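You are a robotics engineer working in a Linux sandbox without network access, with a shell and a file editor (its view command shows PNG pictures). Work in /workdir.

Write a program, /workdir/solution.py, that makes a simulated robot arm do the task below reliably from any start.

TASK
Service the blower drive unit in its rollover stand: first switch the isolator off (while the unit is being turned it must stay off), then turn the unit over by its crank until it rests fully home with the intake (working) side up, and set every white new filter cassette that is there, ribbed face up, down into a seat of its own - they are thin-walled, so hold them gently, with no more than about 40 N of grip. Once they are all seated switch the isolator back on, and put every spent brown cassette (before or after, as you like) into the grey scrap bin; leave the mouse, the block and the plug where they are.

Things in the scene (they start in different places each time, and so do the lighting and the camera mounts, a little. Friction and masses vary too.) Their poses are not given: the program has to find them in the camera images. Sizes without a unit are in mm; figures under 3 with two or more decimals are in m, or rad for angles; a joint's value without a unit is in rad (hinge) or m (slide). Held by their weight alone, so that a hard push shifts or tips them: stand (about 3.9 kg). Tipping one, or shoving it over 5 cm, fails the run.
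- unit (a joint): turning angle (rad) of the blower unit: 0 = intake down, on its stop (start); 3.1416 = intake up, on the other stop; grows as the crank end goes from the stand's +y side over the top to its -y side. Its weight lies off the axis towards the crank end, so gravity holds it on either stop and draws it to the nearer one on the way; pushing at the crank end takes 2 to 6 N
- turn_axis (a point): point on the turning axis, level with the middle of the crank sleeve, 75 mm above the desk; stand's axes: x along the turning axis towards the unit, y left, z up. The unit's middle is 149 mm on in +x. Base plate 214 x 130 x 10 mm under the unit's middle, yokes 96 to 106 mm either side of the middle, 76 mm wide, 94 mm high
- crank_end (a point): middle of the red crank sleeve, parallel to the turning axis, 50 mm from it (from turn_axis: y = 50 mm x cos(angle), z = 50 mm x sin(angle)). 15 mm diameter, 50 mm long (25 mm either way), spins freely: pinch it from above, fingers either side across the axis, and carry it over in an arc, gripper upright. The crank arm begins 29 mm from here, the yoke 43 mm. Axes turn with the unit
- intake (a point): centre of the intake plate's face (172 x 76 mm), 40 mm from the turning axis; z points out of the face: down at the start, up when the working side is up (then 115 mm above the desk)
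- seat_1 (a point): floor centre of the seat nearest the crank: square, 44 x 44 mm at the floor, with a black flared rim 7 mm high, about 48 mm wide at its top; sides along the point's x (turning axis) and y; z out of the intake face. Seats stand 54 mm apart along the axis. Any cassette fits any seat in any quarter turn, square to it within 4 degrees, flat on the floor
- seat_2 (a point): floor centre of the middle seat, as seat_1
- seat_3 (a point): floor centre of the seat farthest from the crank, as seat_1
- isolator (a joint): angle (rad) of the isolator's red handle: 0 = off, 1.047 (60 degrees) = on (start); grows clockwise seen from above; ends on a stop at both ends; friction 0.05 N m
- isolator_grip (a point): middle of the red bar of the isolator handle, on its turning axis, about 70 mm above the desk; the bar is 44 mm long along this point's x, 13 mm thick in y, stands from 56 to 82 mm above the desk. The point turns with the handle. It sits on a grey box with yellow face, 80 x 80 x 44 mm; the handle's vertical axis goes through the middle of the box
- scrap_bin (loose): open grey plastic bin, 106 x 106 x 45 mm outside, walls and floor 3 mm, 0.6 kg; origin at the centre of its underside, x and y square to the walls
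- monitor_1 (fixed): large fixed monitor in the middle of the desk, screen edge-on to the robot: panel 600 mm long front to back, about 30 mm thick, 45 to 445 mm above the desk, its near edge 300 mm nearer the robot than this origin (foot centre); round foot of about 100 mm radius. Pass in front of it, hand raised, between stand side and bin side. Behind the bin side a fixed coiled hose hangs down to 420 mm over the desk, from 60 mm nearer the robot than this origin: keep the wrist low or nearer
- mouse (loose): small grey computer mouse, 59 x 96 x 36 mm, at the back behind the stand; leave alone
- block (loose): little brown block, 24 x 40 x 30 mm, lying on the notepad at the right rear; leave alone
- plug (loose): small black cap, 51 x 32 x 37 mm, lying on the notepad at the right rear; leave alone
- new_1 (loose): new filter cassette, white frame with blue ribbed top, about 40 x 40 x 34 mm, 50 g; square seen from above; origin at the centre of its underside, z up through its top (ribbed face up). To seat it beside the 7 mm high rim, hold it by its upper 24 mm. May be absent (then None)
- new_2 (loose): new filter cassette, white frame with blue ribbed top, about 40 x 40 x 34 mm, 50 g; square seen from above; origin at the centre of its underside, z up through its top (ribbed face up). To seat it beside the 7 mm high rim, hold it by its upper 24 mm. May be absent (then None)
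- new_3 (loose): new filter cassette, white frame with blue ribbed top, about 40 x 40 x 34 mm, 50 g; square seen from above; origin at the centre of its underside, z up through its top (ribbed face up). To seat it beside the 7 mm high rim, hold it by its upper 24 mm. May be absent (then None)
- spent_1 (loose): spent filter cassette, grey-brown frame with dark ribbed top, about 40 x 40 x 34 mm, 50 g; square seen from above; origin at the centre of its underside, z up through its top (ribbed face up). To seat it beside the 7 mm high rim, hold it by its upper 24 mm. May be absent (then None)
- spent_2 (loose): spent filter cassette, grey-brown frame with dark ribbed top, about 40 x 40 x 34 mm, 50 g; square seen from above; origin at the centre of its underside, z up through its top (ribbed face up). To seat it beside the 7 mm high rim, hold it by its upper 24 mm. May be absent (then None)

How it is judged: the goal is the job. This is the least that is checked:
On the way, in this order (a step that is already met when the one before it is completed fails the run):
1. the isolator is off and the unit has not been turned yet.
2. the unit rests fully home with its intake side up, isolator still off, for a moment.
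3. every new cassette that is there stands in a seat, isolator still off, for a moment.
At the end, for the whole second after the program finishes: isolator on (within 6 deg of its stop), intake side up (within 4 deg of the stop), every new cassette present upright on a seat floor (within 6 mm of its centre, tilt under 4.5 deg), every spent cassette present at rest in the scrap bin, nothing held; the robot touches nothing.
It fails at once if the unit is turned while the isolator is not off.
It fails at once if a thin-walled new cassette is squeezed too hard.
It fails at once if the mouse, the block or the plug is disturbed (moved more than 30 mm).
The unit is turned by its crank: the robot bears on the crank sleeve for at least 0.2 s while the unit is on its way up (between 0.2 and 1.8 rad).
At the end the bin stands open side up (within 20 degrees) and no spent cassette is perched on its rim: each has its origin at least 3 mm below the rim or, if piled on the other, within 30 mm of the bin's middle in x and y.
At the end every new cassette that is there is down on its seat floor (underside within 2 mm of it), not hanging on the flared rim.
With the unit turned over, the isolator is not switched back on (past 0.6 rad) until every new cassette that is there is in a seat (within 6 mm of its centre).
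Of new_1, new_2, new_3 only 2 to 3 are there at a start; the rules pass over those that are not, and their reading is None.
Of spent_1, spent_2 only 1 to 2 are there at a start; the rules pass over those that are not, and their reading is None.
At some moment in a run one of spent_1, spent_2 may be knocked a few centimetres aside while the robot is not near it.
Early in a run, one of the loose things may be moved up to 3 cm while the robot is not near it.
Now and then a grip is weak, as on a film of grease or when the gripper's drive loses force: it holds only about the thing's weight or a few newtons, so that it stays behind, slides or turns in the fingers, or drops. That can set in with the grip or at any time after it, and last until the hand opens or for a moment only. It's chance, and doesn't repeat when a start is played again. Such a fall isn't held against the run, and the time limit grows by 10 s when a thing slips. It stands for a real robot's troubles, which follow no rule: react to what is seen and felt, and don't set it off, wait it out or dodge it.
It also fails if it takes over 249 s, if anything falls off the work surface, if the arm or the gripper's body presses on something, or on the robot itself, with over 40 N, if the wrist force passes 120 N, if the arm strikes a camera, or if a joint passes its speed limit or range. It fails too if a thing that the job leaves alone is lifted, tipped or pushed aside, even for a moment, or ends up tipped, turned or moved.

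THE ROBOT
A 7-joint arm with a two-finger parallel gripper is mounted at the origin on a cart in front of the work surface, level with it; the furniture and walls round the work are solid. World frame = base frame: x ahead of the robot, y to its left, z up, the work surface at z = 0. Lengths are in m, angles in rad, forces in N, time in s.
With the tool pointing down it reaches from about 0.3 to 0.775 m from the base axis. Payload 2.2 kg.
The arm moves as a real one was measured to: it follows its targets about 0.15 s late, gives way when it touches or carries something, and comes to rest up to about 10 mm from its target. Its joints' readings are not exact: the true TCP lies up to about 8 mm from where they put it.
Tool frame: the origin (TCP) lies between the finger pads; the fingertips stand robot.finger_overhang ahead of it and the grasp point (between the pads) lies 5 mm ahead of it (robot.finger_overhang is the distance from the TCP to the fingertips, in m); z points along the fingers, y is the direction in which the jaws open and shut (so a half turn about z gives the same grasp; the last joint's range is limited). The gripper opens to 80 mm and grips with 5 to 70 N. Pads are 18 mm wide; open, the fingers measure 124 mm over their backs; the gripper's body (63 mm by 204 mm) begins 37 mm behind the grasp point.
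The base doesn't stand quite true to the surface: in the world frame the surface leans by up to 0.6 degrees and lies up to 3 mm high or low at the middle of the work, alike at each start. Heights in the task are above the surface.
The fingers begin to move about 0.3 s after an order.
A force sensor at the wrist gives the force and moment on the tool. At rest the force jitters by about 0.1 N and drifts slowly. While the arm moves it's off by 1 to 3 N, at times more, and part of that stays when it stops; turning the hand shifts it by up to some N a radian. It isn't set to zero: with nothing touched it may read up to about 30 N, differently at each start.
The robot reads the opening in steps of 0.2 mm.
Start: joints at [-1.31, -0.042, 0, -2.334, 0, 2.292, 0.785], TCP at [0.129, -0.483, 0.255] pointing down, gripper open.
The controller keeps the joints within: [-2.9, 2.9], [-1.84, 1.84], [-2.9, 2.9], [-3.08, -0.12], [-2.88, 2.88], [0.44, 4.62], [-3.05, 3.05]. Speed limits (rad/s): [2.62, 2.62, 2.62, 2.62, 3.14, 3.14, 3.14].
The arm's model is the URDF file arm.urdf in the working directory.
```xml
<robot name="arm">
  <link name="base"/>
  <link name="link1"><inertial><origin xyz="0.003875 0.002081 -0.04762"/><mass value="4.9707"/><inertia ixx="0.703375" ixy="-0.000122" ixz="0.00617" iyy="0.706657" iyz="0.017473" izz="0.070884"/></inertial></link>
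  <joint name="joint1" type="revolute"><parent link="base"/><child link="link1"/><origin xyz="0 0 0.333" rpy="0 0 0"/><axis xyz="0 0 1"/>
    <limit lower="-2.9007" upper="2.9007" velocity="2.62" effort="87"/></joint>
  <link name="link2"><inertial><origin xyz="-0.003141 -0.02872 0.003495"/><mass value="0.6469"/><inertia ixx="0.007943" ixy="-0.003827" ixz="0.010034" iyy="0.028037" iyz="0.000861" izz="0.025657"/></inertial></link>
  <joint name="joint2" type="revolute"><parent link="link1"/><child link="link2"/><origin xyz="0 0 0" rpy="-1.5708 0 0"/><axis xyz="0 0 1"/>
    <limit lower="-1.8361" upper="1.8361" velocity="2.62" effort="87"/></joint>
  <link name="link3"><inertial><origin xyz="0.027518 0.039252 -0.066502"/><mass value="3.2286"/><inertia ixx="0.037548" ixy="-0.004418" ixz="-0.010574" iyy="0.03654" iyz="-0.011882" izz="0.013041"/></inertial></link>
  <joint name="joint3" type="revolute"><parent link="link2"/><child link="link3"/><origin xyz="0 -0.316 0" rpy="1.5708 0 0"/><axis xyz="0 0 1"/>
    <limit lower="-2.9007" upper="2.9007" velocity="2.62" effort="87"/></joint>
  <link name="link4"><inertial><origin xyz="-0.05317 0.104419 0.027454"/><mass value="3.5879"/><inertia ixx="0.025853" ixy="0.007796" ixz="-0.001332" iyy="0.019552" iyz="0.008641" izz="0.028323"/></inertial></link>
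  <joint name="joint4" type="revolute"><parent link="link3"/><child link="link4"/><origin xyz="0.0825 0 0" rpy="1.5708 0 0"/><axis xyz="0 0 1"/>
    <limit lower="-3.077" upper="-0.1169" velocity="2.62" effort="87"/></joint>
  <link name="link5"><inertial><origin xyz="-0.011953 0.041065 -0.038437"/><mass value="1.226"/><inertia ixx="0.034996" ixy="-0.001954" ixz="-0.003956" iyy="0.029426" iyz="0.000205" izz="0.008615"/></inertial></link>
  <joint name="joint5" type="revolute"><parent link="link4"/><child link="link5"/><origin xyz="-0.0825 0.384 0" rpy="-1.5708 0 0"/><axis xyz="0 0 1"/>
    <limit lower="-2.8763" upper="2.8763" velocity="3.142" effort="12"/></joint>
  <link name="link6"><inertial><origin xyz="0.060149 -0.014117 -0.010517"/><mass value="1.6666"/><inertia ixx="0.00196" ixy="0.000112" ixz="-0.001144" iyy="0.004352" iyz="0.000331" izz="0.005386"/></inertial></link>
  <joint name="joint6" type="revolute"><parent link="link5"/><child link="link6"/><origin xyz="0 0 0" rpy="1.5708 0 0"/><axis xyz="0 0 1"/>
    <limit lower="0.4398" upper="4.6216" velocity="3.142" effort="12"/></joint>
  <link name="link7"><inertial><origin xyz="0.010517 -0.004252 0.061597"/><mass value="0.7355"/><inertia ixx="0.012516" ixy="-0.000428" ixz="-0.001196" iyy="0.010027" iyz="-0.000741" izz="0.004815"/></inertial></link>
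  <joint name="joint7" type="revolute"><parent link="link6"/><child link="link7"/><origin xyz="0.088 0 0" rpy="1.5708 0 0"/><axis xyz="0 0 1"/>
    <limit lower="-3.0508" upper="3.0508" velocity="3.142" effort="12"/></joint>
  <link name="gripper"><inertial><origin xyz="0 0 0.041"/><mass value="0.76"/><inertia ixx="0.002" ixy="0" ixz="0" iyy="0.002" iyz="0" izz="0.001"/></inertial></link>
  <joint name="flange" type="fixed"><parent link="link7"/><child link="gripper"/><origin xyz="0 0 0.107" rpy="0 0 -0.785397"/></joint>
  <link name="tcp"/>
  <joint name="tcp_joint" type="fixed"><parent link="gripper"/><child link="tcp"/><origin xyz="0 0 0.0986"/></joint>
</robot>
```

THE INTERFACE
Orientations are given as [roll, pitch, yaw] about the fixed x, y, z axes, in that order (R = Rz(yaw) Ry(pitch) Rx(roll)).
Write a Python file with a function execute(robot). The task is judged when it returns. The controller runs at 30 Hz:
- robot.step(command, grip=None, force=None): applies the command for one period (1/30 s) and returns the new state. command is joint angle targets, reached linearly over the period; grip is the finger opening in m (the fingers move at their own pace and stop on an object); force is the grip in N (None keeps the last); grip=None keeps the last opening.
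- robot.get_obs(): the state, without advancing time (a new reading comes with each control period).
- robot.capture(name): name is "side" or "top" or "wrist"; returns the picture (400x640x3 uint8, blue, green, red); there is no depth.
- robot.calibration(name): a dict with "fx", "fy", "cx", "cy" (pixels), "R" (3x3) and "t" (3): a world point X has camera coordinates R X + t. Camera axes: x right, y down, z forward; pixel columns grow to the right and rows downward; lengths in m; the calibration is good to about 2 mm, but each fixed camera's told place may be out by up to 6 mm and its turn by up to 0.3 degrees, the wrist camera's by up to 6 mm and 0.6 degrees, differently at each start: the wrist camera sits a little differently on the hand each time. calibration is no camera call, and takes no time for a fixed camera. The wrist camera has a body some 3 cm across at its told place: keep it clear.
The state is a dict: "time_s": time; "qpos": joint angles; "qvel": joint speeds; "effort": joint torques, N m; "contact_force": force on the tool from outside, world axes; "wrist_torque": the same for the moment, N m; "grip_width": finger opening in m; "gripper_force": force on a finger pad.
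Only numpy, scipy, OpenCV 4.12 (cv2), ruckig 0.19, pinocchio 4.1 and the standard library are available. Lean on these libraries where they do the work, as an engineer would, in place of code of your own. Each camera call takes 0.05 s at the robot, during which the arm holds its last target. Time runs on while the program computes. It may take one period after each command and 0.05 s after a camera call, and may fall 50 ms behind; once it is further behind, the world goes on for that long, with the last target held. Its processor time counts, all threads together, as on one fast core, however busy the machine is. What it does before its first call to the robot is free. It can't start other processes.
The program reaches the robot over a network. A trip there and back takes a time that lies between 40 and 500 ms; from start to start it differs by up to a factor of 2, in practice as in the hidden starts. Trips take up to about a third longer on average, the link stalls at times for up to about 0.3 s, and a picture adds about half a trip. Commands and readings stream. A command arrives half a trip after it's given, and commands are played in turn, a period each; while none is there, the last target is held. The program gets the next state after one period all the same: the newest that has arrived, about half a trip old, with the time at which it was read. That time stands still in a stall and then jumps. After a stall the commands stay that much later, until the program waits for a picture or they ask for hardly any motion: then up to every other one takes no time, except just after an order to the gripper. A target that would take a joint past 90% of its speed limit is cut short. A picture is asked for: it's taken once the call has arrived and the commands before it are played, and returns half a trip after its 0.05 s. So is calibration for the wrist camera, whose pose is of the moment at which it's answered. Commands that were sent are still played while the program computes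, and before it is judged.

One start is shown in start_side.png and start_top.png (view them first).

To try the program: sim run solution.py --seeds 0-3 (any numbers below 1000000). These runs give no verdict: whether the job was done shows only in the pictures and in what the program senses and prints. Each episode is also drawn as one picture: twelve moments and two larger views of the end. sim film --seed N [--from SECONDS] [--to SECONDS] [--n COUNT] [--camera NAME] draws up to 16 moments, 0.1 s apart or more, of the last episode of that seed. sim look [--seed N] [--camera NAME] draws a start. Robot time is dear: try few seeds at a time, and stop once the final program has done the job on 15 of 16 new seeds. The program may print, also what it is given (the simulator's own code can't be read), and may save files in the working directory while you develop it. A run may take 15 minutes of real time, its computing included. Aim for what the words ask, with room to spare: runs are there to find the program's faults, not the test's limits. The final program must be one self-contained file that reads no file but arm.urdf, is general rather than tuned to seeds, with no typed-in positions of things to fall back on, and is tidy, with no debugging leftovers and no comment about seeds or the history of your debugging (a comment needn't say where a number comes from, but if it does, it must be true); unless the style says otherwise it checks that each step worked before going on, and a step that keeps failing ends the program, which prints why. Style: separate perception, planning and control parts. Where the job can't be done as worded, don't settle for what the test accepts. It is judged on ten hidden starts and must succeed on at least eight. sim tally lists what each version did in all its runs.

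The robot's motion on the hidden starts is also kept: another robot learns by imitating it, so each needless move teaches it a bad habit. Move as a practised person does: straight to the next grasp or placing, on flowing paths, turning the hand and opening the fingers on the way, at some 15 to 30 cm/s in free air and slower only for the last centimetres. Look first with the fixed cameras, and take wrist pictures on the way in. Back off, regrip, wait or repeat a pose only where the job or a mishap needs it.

View /workdir/start_side.png

View /workdir/start_top.png

```bash
cd /workdir; ls -la; sim --help; nproc; python -V; which sim
```

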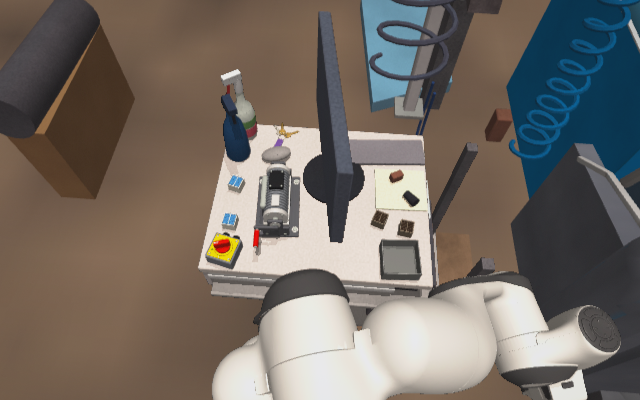

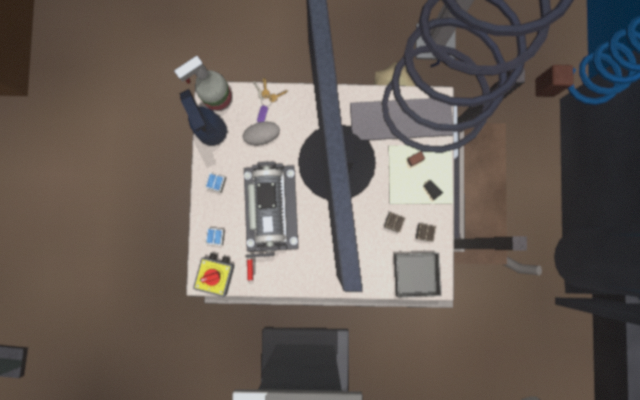

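```text
total 596
drwxr-xr-x  3 agent agent   4096 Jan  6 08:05 .
drwxr-xr-x 23 root  root    4096 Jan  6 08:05 ..
-rw-r--r--  1 agent agent   3568 Jan  1  1970 arm.urdf
drwxr-xr-x  2 agent agent   4096 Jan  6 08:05 pics
-rw-r--r--  1 agent agent 278954 Jan  1  1970 start_side.png
-rw-r--r--  1 agent agent 311060 Jan  1  1970 start_top.png
usage: sim [-h] {run,look,film,tally} ...

positional arguments:
  {run,look,film,tally}

options:
  -h, --help            show this help message and exit
4
Python 3.13.15
/bin/sim
```

```bash
cd /workdir; for c in run look film tally; do sim $c --help; done; ls pics
cat > probe.py <<'E'
import numpy as np, cv2, pickle, time
def execute(robot):
    print([a for a in dir(robot) if not a.startswith('_')], robot.finger_overhang)
    o=robot.get_obs(); print(o)
    d={}
    for n in ['side','top','wrist']:
        im=robot.capture(n); c=robot.calibration(n); print(n,c, robot.get_obs()['time_s'])
        d[n]=(im,c)
    d['obs']=o
    import os,glob
    k=len(glob.glob('data/s*.pkl'))
    pickle.dump(d,open('data/s%d_%d.pkl'%(int(im.sum())%100000,0),'wb'))
E
mkdir -p data; time sim run probe.py --seeds 0; ls data pics
```

```text
usage: sim run [-h] [--seeds SEEDS] [--film] program

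positional arguments:
  program

options:
  -h, --help     show this help message and exit
  --seeds SEEDS
  --film
usage: sim look [-h] [--seed SEED] [--camera CAMERA]

options:
  -h, --help       show this help message and exit
  --seed SEED
  --camera CAMERA
usage: sim film [-h] [--seed SEED] [--from START] [--to STOP] [--n N]
                [--camera CAMERA]

options:
  -h, --help       show this help message and exit
  --seed SEED
  --from START
  --to STOP
  --n N
  --camera CAMERA
usage: sim tally [-h] [program]

positional arguments:
  program

options:
  -h, --help  show this help message and exit
seed 0: ran (1.73 s)
  peaks (forces smoothed over 0.04 s; joint_speed as a share of its limit): {'wrist_N': 0.06, 'joint_speed': 0.0}
  printed:
    ['PlanningError', 'calibration', 'capture', 'finger_overhang', 'get_obs', 'step'] 0.0136
    {'time_s': 0.0, 'qpos': array([-1.31010366e+00, -4.22658270e-02,  1.06935128e-04, -2.33608715e+00,
           -2.32220728e-08,  2.29227749e+00,  7.85406854e-01]), 'qvel': array([-0.00182271, -0.00017519, -0.00160664,  0.00014631,  0.00077069,
            0.00156256,  0.00037642]), 'effort': array([  0.16859086, -26.91594136,   0.16261198,  21.08134118,
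             0.4647795 ,   2.37510952,   0.05631193]), 'contact_force': array([  6.45861133,  12.58949355, -21.09863089]), 'wrist_torque': array([ 0.41790818, -0.01251671,  0.11910551]), 'gripper_force': 0.0, 'grip_width': 0.08056}
    side {'fx': 442.8252995461488, 'fy': 442.8252995461488, 'cx': 314.4412032898693, 'cy': 201.7906922940946, 'R': array([[-0.02163269, -0.99970022, -0.01146721],
           [-0.8467778 ,  0.02441891, -0.531386  ],
           [ 0.53150672, -0.00178513, -0.8470522 ]]), 't': array([-0.04945632,  0.54946851,  1.06338145])} 0.1
    top {'fx': 545.8693675728264, 'fy': 545.8693675728264, 'cx': 323.3263658988714, 'cy': 197.9340785355005, 'R': array([[ 0.00269782, -0.99999363,  0.0023349 ],
           [-0.99813554, -0.00283517, -0.06097047],
           [ 0.0609767 , -0.00216606, -0.99813684]]), 't': array([-0.03605718,  0.62383365,  1.353485  ])} 0.2167
    wrist {'fx': 414.820903101067, 'fy': 414.820903101067, 'cx': 323.29622315709804, 'cy': 206.4768039370303, 'R': array([[-9.66369276e-01, -2.57157545e-01,  6.47078288e-04],
           [-2.38267731e-01,  8.96324405e-01,  3.73939901e-01],
           [-9.67414589e-02,  3.61209853e-01, -9.27452712e-01]]), 't': array([0.01375721, 0.41380278, 0.52672039])} 0.4083
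1 run
data:
s87382_0.pkl

pics:

real	0m8.044s
user	0m0.040s
sys	0m0.008s
```

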